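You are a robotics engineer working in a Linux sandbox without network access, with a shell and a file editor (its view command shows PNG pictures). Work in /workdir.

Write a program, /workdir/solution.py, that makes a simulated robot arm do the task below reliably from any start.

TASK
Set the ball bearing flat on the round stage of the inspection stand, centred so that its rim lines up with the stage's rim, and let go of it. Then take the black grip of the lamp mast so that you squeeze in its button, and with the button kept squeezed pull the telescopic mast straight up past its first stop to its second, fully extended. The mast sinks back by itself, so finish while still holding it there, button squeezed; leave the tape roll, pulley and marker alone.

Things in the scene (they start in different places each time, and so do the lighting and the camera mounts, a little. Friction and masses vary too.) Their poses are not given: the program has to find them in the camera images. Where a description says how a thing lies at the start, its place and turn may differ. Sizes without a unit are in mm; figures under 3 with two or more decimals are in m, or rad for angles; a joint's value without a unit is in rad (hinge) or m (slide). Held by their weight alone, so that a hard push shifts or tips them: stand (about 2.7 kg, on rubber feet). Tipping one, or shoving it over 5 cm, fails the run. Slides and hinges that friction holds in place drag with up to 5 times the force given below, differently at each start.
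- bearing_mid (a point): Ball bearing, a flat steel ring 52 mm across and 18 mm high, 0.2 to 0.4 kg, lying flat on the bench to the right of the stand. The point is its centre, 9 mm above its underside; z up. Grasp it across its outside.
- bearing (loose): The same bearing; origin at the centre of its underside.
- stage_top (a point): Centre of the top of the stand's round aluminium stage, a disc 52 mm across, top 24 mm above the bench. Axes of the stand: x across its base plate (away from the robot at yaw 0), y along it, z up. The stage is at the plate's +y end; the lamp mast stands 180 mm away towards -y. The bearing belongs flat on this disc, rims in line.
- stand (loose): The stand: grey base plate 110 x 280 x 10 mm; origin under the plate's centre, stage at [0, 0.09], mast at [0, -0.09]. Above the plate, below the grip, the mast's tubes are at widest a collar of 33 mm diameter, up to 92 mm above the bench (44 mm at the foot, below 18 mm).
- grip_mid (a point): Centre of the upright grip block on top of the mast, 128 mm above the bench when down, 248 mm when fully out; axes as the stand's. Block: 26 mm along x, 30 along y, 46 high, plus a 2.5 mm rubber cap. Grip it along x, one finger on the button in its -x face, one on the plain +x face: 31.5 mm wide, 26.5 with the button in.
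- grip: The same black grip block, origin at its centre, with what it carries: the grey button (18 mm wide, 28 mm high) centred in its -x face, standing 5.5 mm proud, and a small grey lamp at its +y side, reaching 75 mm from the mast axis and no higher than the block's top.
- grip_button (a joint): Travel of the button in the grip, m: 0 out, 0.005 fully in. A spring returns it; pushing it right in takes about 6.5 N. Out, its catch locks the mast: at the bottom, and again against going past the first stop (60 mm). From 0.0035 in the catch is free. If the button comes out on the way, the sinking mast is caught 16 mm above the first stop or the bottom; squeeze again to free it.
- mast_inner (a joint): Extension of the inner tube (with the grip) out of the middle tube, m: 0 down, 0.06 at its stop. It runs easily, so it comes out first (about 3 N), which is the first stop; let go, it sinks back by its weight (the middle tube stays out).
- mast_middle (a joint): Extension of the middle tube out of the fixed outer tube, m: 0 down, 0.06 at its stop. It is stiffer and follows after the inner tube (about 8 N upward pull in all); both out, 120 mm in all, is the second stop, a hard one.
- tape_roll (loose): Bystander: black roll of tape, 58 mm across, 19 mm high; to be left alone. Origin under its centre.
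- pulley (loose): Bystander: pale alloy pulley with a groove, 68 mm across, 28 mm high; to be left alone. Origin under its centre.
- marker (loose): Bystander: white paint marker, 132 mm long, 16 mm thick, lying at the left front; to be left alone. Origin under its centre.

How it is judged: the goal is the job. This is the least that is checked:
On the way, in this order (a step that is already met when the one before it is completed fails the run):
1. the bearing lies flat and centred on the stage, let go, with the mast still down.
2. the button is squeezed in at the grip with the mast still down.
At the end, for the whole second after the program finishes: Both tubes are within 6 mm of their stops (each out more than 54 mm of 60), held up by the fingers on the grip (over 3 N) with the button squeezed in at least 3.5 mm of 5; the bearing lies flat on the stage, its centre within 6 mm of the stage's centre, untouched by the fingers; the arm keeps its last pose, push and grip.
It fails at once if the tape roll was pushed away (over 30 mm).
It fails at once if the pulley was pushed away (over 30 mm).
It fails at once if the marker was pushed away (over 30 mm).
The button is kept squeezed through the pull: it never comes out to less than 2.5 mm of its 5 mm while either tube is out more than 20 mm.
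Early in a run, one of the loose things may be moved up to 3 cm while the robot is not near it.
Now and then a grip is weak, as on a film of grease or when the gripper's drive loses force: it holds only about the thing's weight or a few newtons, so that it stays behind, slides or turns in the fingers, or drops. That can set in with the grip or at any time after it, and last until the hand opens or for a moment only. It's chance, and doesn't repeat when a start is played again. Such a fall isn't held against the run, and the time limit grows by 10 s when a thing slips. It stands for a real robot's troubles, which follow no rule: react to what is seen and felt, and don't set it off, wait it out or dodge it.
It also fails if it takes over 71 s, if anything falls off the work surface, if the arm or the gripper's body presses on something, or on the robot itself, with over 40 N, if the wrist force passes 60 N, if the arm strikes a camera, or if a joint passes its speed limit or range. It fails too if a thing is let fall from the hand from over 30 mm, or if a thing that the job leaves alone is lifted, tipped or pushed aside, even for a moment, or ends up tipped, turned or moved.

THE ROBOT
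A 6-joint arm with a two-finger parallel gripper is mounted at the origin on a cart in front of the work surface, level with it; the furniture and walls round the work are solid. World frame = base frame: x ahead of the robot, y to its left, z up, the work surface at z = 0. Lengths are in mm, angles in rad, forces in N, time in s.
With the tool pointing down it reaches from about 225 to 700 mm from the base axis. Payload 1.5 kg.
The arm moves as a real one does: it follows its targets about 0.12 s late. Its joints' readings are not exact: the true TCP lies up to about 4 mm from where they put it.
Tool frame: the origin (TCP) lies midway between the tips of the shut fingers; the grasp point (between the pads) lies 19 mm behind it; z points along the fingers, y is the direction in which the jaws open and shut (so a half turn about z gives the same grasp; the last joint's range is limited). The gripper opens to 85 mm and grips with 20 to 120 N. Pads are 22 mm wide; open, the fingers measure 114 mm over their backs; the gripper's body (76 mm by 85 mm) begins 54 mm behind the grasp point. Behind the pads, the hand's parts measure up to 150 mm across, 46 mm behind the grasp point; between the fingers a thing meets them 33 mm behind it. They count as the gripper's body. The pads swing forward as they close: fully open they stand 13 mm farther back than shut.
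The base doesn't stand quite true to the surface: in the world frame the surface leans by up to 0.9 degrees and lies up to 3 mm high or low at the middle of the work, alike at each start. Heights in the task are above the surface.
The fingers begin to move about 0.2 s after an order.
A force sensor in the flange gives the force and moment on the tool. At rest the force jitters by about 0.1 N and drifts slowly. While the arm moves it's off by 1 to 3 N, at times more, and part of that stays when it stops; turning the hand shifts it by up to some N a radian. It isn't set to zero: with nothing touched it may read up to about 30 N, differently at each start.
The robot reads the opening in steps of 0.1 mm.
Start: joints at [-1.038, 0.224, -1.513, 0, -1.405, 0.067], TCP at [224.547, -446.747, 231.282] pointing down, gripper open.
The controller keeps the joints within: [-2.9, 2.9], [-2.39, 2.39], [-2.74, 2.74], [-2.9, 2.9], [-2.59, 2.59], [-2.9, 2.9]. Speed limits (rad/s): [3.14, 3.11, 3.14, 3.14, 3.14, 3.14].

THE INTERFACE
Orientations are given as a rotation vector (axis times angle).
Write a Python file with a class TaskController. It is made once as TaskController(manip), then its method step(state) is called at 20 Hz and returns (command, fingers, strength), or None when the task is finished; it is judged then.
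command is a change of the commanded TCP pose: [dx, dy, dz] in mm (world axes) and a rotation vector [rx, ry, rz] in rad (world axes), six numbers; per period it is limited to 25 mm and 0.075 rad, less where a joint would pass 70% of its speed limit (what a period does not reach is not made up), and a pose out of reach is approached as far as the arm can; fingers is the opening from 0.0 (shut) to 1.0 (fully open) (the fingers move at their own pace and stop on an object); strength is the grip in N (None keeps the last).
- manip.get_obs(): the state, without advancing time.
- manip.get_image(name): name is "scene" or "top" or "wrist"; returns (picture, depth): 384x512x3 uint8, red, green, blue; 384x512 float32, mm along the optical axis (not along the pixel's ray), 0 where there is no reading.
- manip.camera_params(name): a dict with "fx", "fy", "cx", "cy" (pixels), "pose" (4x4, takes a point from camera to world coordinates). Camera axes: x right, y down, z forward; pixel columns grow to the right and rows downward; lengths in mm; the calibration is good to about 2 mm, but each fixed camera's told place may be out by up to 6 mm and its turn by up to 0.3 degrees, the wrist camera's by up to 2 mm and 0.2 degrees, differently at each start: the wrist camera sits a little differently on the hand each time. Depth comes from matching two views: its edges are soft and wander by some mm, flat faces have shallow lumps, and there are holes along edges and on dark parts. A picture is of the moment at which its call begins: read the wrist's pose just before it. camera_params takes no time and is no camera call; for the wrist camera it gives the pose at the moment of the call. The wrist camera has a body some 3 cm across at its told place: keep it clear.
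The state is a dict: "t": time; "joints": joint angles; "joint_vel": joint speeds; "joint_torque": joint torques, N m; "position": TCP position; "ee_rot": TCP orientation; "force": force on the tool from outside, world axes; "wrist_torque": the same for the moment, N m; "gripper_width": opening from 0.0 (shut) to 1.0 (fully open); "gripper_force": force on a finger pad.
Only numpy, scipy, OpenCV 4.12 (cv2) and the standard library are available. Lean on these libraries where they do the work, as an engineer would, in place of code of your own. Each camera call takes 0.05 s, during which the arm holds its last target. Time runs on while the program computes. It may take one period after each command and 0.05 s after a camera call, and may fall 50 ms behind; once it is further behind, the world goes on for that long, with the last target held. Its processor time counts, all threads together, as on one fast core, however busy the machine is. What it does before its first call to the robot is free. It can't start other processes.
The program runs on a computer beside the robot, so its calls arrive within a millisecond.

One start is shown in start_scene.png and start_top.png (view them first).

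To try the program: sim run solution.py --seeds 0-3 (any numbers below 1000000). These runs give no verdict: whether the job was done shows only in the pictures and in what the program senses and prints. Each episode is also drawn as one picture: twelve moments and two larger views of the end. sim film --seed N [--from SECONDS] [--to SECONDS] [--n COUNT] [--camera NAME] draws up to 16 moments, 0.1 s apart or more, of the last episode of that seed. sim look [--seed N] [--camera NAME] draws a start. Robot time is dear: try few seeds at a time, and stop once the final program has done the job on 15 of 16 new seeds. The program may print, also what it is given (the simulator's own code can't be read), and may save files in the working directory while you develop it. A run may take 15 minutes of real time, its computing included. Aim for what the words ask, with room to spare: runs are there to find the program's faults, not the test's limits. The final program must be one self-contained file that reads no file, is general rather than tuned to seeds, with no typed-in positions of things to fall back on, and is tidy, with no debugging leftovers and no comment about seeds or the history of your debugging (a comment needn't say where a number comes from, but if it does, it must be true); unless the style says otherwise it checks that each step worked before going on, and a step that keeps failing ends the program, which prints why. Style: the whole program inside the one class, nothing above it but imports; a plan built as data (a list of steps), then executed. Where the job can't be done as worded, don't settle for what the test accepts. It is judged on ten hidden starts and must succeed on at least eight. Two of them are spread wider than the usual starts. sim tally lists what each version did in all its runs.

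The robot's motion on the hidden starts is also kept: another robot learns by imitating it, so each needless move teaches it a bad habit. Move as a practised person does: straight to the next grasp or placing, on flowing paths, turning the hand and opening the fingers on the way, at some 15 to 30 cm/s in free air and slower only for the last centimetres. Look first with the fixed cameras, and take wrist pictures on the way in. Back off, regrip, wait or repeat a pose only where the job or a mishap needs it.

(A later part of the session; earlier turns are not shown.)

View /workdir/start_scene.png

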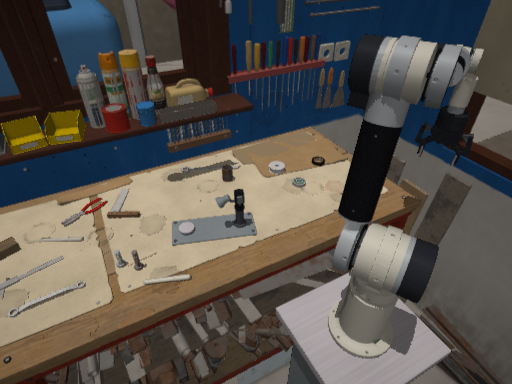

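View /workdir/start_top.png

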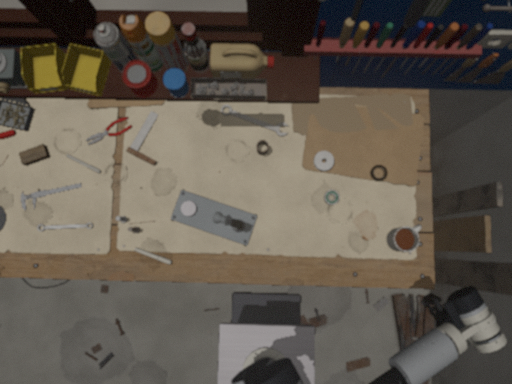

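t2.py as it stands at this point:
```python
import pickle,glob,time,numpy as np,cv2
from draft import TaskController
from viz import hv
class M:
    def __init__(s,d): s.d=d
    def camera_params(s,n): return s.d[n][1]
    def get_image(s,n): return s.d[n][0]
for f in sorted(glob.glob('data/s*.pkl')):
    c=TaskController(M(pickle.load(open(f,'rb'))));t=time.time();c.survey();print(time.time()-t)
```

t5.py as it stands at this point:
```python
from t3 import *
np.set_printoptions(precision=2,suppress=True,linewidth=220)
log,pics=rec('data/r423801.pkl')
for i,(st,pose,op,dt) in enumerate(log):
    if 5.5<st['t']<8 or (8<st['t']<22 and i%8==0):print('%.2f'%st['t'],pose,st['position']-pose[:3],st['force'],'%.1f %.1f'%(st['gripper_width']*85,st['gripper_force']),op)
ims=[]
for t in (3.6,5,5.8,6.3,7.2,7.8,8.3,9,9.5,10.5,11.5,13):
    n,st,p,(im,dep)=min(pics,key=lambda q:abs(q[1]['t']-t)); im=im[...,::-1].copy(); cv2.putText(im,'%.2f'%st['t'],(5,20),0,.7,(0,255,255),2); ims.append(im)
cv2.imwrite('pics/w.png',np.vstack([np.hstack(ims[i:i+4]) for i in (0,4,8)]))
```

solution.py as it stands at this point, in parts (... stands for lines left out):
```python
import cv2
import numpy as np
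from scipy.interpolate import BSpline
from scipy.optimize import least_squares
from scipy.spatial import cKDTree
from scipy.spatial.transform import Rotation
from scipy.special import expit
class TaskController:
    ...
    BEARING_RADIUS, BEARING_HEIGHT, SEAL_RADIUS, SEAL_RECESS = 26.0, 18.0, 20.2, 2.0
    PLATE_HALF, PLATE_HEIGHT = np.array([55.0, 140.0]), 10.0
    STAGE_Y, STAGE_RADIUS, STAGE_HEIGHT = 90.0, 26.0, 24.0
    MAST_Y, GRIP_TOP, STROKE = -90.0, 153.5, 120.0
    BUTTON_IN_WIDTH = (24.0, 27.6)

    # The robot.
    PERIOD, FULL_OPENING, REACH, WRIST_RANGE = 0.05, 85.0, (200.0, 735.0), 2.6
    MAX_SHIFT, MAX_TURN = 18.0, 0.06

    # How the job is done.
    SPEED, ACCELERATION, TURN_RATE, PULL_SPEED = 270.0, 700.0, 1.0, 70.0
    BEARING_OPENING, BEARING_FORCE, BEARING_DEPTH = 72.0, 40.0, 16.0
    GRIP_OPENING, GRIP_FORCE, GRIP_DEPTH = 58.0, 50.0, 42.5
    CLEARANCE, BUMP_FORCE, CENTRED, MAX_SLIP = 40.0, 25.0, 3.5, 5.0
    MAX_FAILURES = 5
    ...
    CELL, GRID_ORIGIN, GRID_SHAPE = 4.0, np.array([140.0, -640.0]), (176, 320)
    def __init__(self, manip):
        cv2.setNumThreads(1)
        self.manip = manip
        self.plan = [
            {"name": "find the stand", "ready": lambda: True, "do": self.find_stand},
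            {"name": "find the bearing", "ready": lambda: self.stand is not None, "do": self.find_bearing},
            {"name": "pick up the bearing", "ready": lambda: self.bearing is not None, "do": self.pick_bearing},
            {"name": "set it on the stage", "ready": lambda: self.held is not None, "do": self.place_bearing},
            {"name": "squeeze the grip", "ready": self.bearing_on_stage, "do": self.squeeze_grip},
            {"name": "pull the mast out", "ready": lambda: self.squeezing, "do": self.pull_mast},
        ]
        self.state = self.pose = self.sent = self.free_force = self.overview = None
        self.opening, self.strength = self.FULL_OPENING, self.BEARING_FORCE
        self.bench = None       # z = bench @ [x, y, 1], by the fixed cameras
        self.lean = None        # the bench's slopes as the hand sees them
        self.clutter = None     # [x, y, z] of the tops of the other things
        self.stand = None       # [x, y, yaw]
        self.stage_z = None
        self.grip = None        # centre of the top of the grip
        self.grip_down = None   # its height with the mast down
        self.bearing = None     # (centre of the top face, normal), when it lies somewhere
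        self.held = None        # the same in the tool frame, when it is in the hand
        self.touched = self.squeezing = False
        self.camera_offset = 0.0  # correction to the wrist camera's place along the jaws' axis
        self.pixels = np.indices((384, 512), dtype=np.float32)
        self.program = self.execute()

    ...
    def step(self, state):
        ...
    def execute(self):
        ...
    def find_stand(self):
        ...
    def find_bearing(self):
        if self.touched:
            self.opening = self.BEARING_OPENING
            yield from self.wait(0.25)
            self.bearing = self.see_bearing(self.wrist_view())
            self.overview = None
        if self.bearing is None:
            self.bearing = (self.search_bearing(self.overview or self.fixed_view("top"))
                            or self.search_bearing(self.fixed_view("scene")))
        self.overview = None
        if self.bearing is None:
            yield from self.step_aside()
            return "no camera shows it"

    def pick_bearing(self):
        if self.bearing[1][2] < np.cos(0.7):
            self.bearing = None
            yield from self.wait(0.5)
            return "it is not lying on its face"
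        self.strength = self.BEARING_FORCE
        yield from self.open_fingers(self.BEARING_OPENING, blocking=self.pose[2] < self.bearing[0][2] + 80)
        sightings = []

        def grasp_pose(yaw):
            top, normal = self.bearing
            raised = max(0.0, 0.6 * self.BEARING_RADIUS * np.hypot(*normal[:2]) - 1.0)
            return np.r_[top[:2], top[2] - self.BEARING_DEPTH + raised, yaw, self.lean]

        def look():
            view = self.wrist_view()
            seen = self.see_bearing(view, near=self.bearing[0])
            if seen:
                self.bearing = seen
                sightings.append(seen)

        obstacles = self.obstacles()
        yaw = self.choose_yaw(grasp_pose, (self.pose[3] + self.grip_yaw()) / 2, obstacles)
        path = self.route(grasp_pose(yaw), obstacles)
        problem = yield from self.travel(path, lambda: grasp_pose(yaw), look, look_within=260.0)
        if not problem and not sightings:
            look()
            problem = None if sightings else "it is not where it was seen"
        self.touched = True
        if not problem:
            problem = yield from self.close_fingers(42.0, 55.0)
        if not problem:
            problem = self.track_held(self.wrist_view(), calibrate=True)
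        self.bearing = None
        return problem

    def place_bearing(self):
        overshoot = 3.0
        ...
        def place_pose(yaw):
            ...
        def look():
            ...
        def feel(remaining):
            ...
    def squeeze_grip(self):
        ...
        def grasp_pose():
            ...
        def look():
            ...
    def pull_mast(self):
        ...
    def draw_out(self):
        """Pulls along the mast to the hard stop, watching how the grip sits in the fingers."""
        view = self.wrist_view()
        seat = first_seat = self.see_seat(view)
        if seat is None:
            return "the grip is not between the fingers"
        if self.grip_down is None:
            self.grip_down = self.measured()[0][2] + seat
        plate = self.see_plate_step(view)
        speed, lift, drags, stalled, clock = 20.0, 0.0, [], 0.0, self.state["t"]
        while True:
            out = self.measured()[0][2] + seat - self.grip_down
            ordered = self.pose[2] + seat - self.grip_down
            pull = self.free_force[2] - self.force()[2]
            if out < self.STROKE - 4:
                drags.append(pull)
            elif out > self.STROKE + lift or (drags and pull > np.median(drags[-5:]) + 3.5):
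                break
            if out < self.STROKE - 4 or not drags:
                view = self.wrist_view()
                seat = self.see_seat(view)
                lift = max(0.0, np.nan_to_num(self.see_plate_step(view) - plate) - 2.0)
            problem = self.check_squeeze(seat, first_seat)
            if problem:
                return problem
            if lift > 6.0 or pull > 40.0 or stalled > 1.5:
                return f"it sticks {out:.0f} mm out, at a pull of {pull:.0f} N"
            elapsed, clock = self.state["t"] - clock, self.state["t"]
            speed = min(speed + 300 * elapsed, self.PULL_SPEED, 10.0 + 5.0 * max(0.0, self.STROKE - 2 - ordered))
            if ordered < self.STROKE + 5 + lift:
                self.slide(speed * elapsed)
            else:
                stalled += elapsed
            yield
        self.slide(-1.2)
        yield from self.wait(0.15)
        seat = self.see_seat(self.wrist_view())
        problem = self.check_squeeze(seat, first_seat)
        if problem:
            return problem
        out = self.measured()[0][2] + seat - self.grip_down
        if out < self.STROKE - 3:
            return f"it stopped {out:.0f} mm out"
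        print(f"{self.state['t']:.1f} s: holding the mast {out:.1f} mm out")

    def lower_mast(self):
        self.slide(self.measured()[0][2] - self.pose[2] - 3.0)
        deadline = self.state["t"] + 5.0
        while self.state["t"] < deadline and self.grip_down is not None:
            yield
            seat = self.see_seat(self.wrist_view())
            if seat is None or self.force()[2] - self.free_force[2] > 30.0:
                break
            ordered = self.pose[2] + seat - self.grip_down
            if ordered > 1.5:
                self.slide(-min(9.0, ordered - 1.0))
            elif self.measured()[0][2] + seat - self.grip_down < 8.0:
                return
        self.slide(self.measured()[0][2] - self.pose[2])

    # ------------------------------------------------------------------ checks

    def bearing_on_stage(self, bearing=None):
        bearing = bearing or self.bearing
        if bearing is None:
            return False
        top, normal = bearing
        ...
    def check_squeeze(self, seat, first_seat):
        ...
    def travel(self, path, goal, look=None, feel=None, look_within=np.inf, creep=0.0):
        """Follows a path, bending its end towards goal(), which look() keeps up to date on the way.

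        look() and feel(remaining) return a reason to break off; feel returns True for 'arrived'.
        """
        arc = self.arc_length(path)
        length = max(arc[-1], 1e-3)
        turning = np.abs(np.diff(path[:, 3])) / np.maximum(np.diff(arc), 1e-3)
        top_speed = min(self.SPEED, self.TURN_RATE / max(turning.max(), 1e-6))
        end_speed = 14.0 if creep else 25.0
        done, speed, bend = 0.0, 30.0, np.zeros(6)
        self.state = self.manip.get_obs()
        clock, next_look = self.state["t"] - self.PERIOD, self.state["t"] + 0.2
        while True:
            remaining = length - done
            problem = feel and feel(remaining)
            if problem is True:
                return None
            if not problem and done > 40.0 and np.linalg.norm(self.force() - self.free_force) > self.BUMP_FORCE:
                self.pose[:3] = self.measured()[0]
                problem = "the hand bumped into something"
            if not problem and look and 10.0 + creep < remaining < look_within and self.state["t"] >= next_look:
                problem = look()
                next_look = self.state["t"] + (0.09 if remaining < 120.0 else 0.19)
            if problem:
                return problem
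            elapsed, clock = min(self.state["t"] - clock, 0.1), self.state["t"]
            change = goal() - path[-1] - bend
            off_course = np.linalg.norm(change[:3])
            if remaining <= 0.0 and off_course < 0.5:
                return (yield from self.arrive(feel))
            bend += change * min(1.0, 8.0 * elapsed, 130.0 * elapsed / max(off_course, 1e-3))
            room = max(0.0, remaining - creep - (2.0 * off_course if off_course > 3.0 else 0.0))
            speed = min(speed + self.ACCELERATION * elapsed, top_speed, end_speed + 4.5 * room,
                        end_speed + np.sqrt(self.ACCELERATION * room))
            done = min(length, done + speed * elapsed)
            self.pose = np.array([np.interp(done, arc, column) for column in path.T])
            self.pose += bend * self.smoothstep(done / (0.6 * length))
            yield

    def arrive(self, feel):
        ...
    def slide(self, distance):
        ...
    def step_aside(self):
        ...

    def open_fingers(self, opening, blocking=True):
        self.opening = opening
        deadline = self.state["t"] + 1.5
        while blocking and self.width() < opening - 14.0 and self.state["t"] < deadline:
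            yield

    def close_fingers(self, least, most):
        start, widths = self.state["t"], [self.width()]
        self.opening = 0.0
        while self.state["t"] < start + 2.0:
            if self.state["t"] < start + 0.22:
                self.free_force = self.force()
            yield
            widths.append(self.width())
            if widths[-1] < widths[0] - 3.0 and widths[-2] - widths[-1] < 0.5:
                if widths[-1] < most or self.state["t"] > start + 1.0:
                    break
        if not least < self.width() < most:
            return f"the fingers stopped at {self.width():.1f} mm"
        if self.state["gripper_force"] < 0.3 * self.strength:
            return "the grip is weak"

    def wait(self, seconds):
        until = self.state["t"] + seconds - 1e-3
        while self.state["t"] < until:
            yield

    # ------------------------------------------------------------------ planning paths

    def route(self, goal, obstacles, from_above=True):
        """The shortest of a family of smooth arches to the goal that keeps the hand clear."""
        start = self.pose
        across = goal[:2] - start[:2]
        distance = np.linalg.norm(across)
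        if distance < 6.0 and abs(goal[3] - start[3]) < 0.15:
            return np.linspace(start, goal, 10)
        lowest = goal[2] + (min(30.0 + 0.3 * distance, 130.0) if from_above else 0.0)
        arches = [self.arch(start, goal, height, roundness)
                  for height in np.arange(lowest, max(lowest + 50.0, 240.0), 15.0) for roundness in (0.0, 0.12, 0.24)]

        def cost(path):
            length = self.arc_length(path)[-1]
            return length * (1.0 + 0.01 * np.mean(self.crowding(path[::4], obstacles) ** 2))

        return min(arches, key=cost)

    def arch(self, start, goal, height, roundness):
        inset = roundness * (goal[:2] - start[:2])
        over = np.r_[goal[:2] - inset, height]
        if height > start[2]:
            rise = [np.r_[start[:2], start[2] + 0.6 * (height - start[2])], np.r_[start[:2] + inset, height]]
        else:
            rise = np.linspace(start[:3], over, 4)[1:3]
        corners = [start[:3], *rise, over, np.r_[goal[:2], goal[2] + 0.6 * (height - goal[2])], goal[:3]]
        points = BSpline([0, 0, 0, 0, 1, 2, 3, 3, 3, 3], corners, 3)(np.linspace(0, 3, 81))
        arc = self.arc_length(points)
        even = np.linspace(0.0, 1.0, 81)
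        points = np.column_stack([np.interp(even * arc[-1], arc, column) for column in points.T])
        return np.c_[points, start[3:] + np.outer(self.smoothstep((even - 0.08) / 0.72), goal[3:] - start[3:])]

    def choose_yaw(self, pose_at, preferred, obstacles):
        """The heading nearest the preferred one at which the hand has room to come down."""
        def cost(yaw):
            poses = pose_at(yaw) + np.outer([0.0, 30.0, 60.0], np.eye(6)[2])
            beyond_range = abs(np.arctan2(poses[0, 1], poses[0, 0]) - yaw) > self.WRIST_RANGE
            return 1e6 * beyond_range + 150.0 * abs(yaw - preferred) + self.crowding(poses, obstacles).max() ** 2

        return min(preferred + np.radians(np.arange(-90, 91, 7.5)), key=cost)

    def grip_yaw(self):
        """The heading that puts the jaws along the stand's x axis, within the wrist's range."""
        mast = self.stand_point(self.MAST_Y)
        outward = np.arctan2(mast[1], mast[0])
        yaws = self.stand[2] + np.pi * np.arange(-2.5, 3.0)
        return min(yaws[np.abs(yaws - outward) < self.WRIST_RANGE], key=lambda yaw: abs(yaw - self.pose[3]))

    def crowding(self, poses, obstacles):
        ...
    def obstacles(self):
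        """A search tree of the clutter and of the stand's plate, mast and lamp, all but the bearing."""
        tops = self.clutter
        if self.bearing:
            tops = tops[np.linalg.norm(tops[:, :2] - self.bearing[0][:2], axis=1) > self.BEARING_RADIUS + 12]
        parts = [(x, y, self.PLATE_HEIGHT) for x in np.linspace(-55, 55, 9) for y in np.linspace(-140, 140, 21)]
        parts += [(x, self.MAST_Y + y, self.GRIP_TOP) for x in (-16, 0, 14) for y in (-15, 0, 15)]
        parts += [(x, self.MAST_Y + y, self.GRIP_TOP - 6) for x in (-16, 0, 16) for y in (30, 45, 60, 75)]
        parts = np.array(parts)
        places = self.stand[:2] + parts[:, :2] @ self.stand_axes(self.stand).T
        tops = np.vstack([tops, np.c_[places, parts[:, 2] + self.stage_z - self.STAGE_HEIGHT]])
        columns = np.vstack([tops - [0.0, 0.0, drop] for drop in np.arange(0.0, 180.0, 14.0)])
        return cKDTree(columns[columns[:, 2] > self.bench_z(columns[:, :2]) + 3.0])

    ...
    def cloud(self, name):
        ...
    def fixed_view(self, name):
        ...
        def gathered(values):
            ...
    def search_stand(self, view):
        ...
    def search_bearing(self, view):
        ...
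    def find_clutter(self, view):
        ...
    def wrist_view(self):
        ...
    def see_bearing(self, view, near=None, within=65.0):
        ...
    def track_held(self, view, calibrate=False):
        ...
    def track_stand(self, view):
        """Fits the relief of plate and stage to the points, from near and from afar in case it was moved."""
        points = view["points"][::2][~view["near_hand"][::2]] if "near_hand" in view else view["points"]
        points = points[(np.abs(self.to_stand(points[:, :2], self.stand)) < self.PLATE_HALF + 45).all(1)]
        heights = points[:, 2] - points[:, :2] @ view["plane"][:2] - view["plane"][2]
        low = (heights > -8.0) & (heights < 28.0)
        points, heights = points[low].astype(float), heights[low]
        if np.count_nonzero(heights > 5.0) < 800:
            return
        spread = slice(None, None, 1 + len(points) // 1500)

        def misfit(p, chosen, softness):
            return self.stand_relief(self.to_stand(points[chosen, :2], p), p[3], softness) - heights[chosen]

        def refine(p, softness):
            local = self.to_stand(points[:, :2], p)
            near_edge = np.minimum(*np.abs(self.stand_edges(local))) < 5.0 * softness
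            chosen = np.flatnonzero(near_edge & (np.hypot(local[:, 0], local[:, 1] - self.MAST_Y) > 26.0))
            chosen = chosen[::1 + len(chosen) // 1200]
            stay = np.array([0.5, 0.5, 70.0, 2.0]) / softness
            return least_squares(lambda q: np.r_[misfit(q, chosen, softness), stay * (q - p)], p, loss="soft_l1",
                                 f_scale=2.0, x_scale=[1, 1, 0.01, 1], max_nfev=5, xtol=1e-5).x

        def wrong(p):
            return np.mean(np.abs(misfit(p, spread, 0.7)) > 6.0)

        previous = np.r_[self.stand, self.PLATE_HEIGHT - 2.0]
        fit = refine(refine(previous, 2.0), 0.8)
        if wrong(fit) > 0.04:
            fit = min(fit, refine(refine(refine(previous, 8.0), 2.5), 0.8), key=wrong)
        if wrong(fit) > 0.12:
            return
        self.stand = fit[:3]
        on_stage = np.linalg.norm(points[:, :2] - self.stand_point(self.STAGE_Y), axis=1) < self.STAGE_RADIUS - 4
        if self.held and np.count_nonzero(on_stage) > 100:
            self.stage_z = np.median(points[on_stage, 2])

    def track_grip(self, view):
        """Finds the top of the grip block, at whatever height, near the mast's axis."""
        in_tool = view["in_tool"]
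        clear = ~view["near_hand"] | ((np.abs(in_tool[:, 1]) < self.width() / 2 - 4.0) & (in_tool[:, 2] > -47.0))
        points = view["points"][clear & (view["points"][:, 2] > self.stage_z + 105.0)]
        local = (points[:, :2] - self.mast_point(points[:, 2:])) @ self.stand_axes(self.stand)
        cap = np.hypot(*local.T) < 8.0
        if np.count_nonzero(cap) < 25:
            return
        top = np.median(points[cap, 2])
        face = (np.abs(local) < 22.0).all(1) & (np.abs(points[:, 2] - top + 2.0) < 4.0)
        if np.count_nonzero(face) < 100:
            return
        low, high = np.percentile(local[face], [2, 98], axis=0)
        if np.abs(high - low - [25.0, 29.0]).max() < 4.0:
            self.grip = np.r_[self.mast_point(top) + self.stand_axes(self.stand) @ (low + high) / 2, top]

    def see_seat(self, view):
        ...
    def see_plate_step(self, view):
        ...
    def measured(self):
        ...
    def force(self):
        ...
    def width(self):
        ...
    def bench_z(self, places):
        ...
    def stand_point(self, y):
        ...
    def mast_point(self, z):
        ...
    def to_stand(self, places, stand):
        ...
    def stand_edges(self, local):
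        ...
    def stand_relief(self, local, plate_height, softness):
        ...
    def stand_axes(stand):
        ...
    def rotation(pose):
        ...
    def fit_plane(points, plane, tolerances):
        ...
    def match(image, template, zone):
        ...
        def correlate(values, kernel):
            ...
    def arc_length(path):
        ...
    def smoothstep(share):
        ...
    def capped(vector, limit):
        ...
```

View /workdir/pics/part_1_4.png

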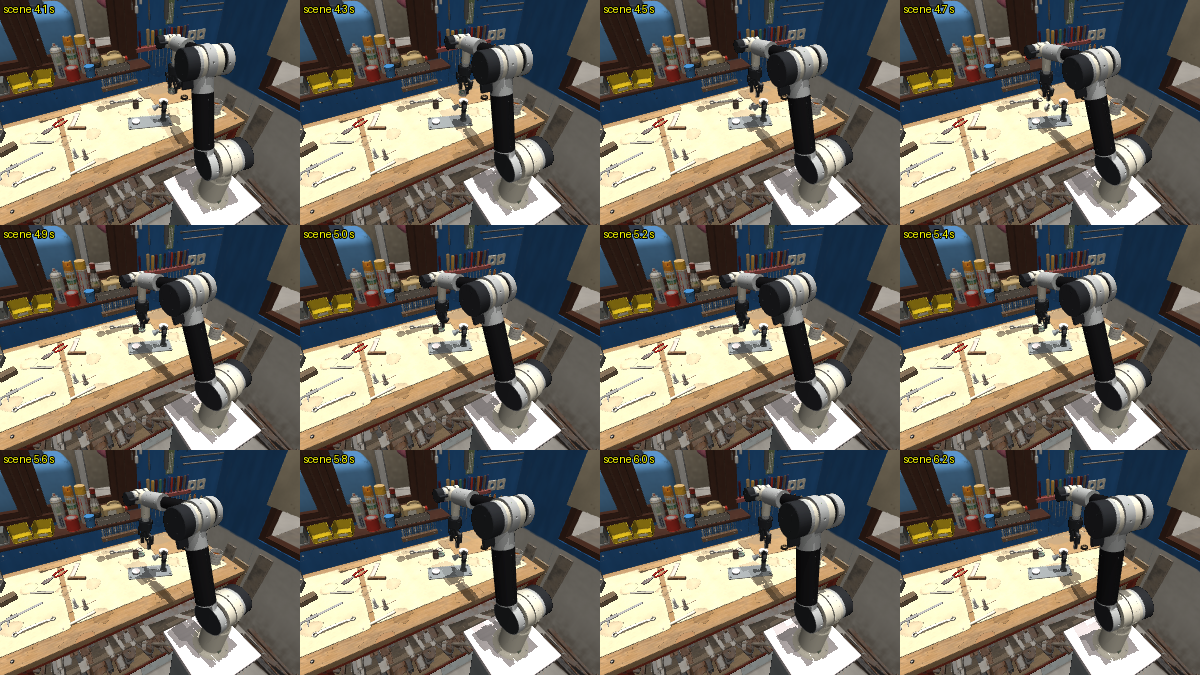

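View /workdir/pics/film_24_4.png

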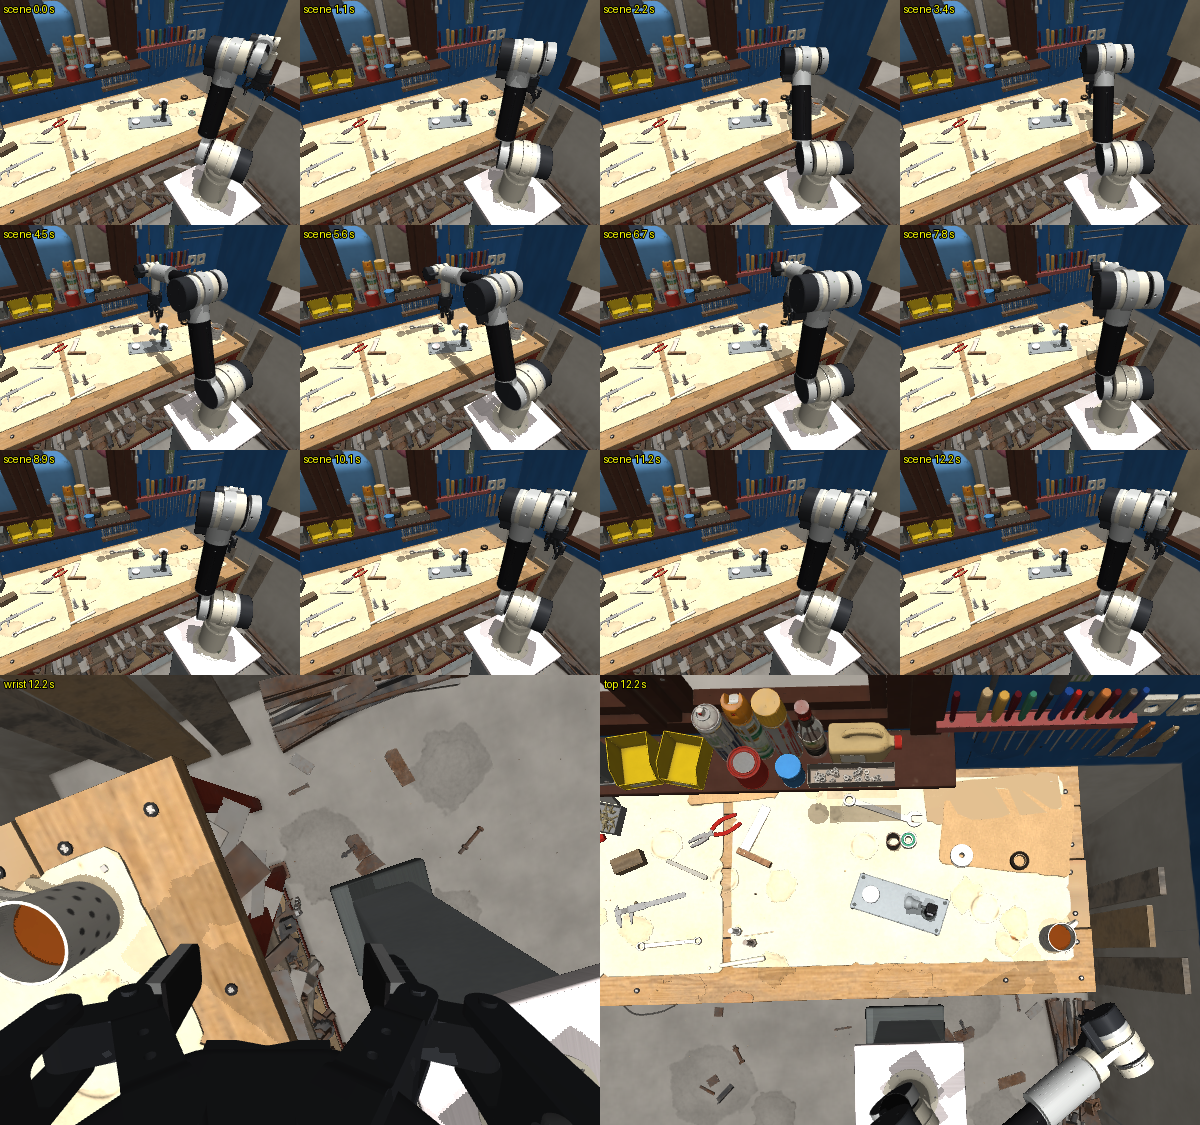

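```bash
cd /workdir; python3 - <<'E'
s=open('solution.py').read()
def rep(a,b):
    global s
    assert s.count(a)==1,a
    s=s.replace(a,b)
def between(a,b,new):
    global s
    i=s.index(a);j=s.index(b,i);s=s[:i]+new+s[j:]
rep("(200.0, 735.0)","(200.0, 755.0)")
between("    def route(","    def choose_yaw(",'''    def route(self, goal, obstacles, from_above=True):
        """The shortest of a family of smooth arches to the goal that keeps the hand clear.

        With the bearing in hand, arches that bow round the mast are tried too, and low ones are preferred.
        """
        start = self.pose
        distance = np.linalg.norm(goal[:2] - start[:2])
        if distance < 6.0 and abs(goal[3] - start[3]) < 0.15:
            return np.linspace(start, goal, 10)
        lowest = goal[2] + (min(30.0 + 0.3 * distance, 85.0 if self.held else 130.0) if from_above else 0.0)
        bows = (0.0, -40.0, 40.0, -80.0, 80.0, -120.0, 120.0, -160.0, 160.0) if self.held else (0.0,)
        heights = np.arange(lowest, max(lowest + 50.0, 240.0), 40.0 if self.held else 15.0)
        arches = [self.arch(start, goal, height, roundness, bow)
                  for height in heights for roundness in (0.05, 0.22) for bow in bows]
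        # A bow stays over the bench and within easy reach.
        nearest = min(start[0], goal[0]) - 45.0
        farthest = max(np.hypot(*start[:2]), np.hypot(*goal[:2]), 660.0) + 5.0
        arches = [path for path in arches if path[:, 0].min() > nearest and np.hypot(*path[:, :2].T).max() < farthest]

        def cost(path):
            effort = self.arc_length(path)[-1] + (1.5 * path[:, 2].max() if self.held else 0.0)
            return effort + 8.0 * np.mean(self.crowding(path[::4], obstacles) ** 2)

        return min(arches, key=cost)

    def arch(self, start, goal, height, roundness, bow):
        across = goal[:2] - start[:2]
        aside = bow * np.array([-across[1], across[0]]) / max(np.linalg.norm(across), 1.0)
        over = np.r_[goal[:2] - roundness * across + aside, height]
        if height > start[2] or self.held:
            rise = [np.r_[start[:2], start[2] + 0.6 * (height - start[2])],
                    np.r_[start[:2] + roundness * across + aside, height]]
        else:
            rise = np.linspace(start[:3], over, 4)[1:3]
        points = self.arch_weights @ np.array(
            [start[:3], *rise, over, np.r_[goal[:2], goal[2] + 0.6 * (height - goal[2])], goal[:3]])
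        arc = self.arc_length(points)
        even = np.linspace(0.0, 1.0, len(points))
        points = np.column_stack([np.interp(even * arc[-1], arc, column) for column in points.T])
        return np.c_[points, start[3:] + np.outer(self.smoothstep((even - 0.08) / 0.72), goal[3:] - start[3:])]

''')
rep("""        self.program = self.execute()
""","""        self.arch_weights = BSpline([0, 0, 0, 0, 1, 2, 3, 3, 3, 3], np.eye(6), 3)(np.linspace(0, 3, 81))
        self.program = self.execute()
""")
between("    def lower_mast(","    # ------------------------------------------------------------------ checks",'''    def lower_mast(self):
        """Brings the mast nearly down, by the palm if the fingers cannot push it."""
        self.slide(self.measured()[0][2] - self.pose[2] - 3.0)
        deadline = self.state["t"] + 6.0
        while self.state["t"] < deadline and self.grip_down is not None:
            yield
            seat = self.see_seat(self.wrist_view())
            caught = self.width() > self.BUTTON_IN_WIDTH[1] + 1.0
            if seat is None or caught or self.force()[2] - self.free_force[2] > 25.0:
                break
            out = self.measured()[0][2] + seat - self.grip_down
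            if out < 10.0:
                break
            self.slide(-7.0 if out > 25.0 and seat < self.GRIP_DEPTH + 3.0 else -2.5)
        self.slide(self.measured()[0][2] - self.pose[2])

''')
rep("ordered < self.STROKE + 5 + lift","ordered < self.STROKE + 14 + lift")
rep("        self.slide(-1.2)\n","        self.slide(self.measured()[0][2] - self.pose[2])\n")
rep("""        yaw = self.choose_yaw(grasp_pose, (self.pose[3] + self.grip_yaw()) / 2, obstacles)
""","""        preferred = self.pose[3] if self.touched else (self.pose[3] + self.grip_yaw()) / 2
        yaw = self.choose_yaw(grasp_pose, preferred, obstacles)
""")
rep("""        self.touched = True
        if not problem:
            problem = yield from self.close_fingers(42.0, 55.0)
        if not problem:
            problem = self.track_held(self.wrist_view(), calibrate=True)
        self.bearing = None
""","""        if not problem:
            # The stand may have been moved since the first look; the fingers' delay leaves time for another.
            check_stand = None if self.touched else lambda: self.track_stand(self.fixed_view("top"))
            problem = yield from self.close_fingers(42.0, 55.0, meanwhile=check_stand)
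        if not problem:
            problem = self.track_held(self.wrist_view(), calibrate=True)
        self.touched, self.bearing = True, None
""")
between("    def close_fingers(","            widths.append",'''    def close_fingers(self, least, most, meanwhile=None):
        start, widths = self.state["t"], [self.width()]
        self.opening = 0.0
        yield
        if meanwhile:
            meanwhile()
        while self.state["t"] < start + 2.0:
            if self.state["t"] < start + 0.22:
                self.free_force = self.force()
            yield
''')
rep("""        low = (heights > -8.0) & (heights < 28.0)
""","""        low = (heights > -8.0) & (heights < 28.0)
        if self.bearing:
            low &= np.linalg.norm(points[:, :2] - self.bearing[0][:2], axis=1) > self.BEARING_RADIUS + 6.0
""")
between("        on_stage = np.linalg.norm(points","    def track_grip(",'''        local = self.to_stand(points[:, :2], self.stand)
        plate, stage = self.stand_edges(local)
        flat = np.flatnonzero((plate > 4.0) & (np.abs(stage) > 4.0))
        flat = flat[np.argsort(-stage[flat])[:1500]]
        if len(flat) > 200:
            levels = points[flat, 2] - (points[flat, :2] - self.stand_point(self.STAGE_Y)) @ view["plane"][:2]
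            relief = self.stand_relief(local[flat], self.PLATE_HEIGHT, 0.5)
            self.stage_z = np.median(levels - relief) + self.STAGE_HEIGHT

''')
open('solution.py','w').write(s)
E
cat > t8.py <<'E'
import pickle,glob,time,numpy as np,cv2
from solution import TaskController
np.set_printoptions(precision=1,suppress=True,linewidth=220)
class M:
    def __init__(s,d): s.d=d
    def camera_params(s,n): return s.d[n][1]
    def get_image(s,n): return s.d[n][0]
    def get_obs(s): return s.d['st']
ims=[]
for f in sorted(glob.glob('data/s*.pkl')):
    m=M(pickle.load(open(f,'rb')));c=TaskController(m);c.step(m.d['st']);b=c.bearing
    c.pose=np.r_[b[0]-[0,0,16],(c.pose[3]+c.grip_yaw())/2,0,0];c.bearing=None;c.held=(np.array([0,0,-15.]),np.array([0,0,-1.]))
    t=time.process_time();ob=c.obstacles();at=lambda y:np.r_[c.stand_point(90),c.stage_z,y,0,0];y=c.choose_yaw(at,c.grip_yaw(),ob);p=c.route(at(y),ob)
    cr=c.crowding(p,ob)
    print(f,'%.0f ms'%((time.process_time()-t)*1e3),'len %.0f top %.0f'%(c.arc_length(p)[-1],p[:,2].max()),'yaw %.2f %.2f'%(y,c.grip_yaw()),(40-cr[::5]).round())
    im=cv2.resize(m.d['top'][0][0][...,::-1],None,fx=2,fy=2);P=m.d['top'][1];q=(np.c_[p[:,:2],0*p[:,0],np.ones(len(p))]@np.linalg.inv(P['pose']).T)
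    uv=2*np.c_[q[:,0]/q[:,2]*P['fx']+P['cx'],q[:,1]/q[:,2]*P['fy']+P['cy']];cv2.polylines(im,[uv.astype(np.int32)],False,(0,0,255),2);ims.append(im[240:600,260:840])
cv2.imwrite('pics/w.png',np.vstack([np.hstack(ims[:3]),np.hstack(ims[3:])]))
E
OMP_NUM_THREADS=1 python3 t8.py
```

View /workdir/pics/w.png

```text
data/s0_425557.pkl 23 ms len 548 top 152 yaw -1.11 -1.50 [-10.  13.  40.  40.  40.  40.  40.  40.  40.  40.  40.  40.  40.  40.  40.  40.  12.]
data/s1_410357.pkl 20 ms len 610 top 113 yaw -1.50 -1.90 [-7. 13. 40. 40. 40. 40. 40. 40. 40. 40. 40. 40. 40. 40. 40. 40. 12.]
data/s2_424069.pkl 17 ms len 540 top 151 yaw -1.57 -1.96 [-8. 12. 40. 40. 40. 40. 40. 40. 40. 40. 40. 40. 40. 40. 40. 40. 12.]
data/s3_423801.pkl 19 ms len 743 top 106 yaw -0.82 -1.21 [-7. 24. 40. 40. 40. 40. 40. 40. 40. 40. 40. 40. 40. 40. 40. 40. 12.]
data/s4_400673.pkl 21 ms len 689 top 106 yaw -1.35 -1.74 [-9. 21. 40. 40. 40. 40. 40. 40. 40. 40. 40. 40. 36. 31. 40. 40. 12.]
data/s5_425958.pkl 20 ms len 632 top 145 yaw -1.52 -1.91 [-8. 17. 40. 40. 40. 40. 40. 40. 40. 40. 40. 40. 40. 40. 40. 40. 12.]
```

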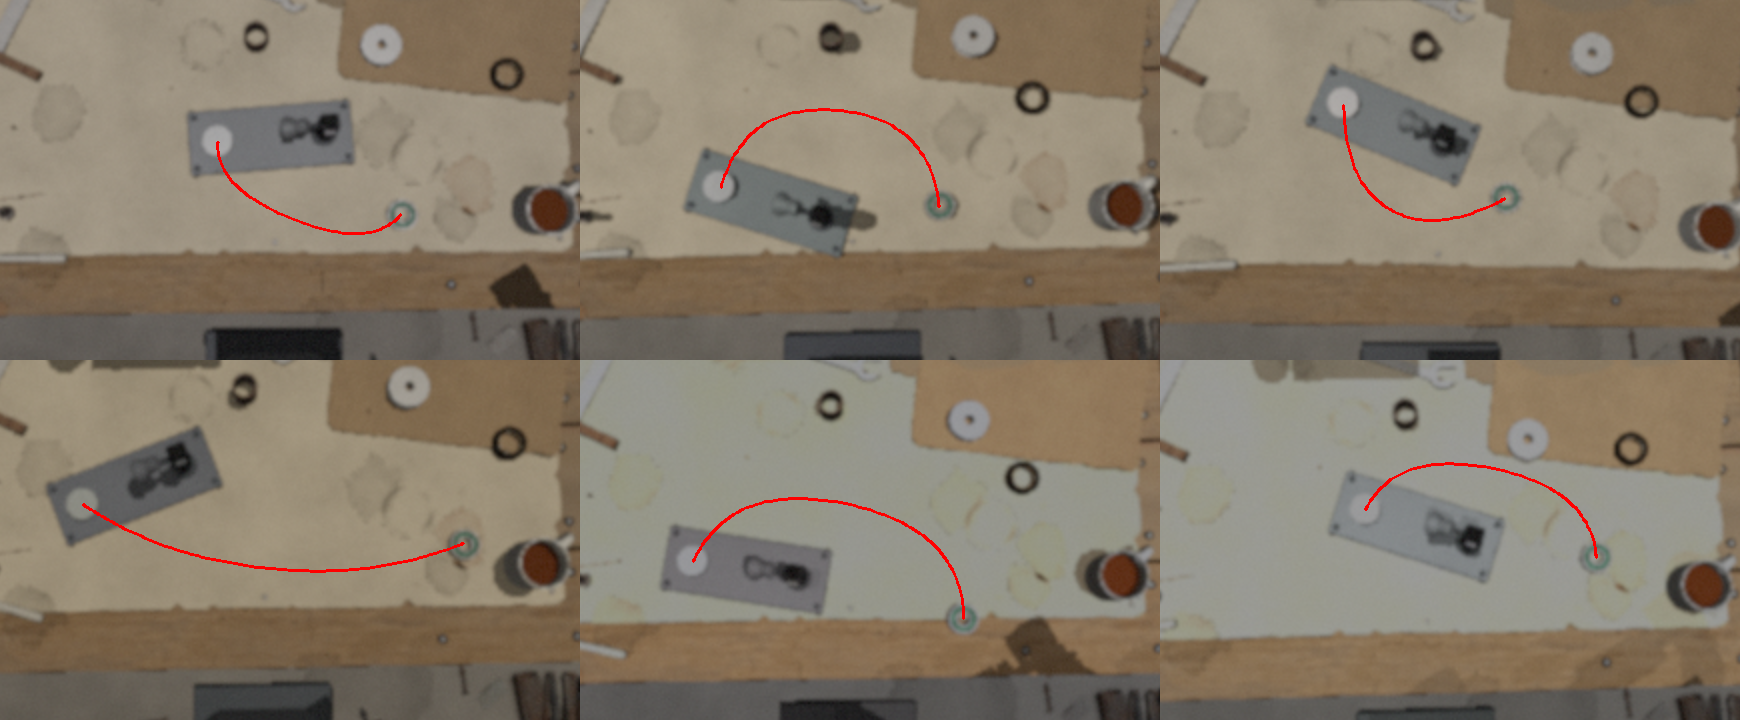

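```bash
cd /workdir; python3 - <<'E'
s=open('solution.py').read()
def rep(a,b):
    global s
    assert s.count(a)==1,a
    s=s.replace(a,b)
rep("""            effort = self.arc_length(path)[-1] + (1.5 * path[:, 2].max() if self.held else 0.0)
            return effort + 8.0 * np.mean(self.crowding(path[::4], obstacles) ** 2)
""","""            arc = self.arc_length(path)
            # Next to its ends every arch is close to something, and all go straight up or down.
            crowding = self.crowding(path[::3], obstacles) * (np.minimum(arc, arc[-1] - arc)[::3] > 30.0)
            return arc[-1] * (1.0 + 0.01 * np.mean(crowding ** 2)) + (1.5 * path[:, 2].max() if self.held else 0.0)
""")
rep("""        tops = self.clutter
        if self.bearing:
            tops = tops[np.linalg.norm(tops[:, :2] - self.bearing[0][:2], axis=1) > self.BEARING_RADIUS + 12]
""","")
rep("tops = np.vstack([tops, np.c_","tops = np.vstack([self.clutter, np.c_")
rep("plate, mast and lamp, all but the bearing.","plate, mast and lamp.")
rep('''            return "no camera shows it"
''','''            return "no camera shows it"
        apart = np.linalg.norm(self.clutter[:, :2] - self.bearing[0][:2], axis=1)
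        self.clutter = self.clutter[(apart > self.BEARING_RADIUS + 12.0) | self.touched]
''')
rep("40.0 if self.held else 15.0)","30.0 if self.held else 15.0)")
rep("bows = (0.0, -40.0, 40.0, -80.0, 80.0, -120.0, 120.0, -160.0, 160.0) if self.held else (0.0,)","bows = np.arange(-150.0, 151.0, 25.0) if self.held else [0.0]")
open('solution.py','w').write(s)
E
OMP_NUM_THREADS=1 python3 t8.py
```

View /workdir/pics/w.png

```text
data/s0_425557.pkl 43 ms len 462 top 113 yaw -1.11 -1.50 [40. 40. 40. 40. 40. 40. 40. 40. 40. 40. 40. 40. 40. 40. 40. 39. 12.]
data/s1_410357.pkl 30 ms len 568 top 113 yaw -1.50 -1.90 [40. 40. 40. 40. 40. 40. 40. 40. 40. 40. 40. 40. 40. 40. 40. 40. 12.]
data/s2_424069.pkl 32 ms len 492 top 112 yaw -1.57 -1.96 [40. 40. 40. 40. 40. 40. 40. 40. 40. 39. 40. 40. 40. 40. 40. 40. 12.]
data/s3_423801.pkl 35 ms len 740 top 106 yaw -0.82 -1.21 [24. 40. 40. 40. 40. 40. 40. 40. 40. 40. 40. 40. 40. 39. 40. 40. 12.]
data/s4_400673.pkl 39 ms len 715 top 135 yaw -1.35 -1.74 [40. 40. 40. 40. 40. 40. 40. 40. 40. 40. 40. 40. 40. 39. 40. 40. 12.]
data/s5_425958.pkl 34 ms len 584 top 106 yaw -1.52 -1.91 [40. 40. 40. 40. 40. 40. 40. 40. 40. 40. 40. 40. 34. 40. 40. 40. 12.]
```

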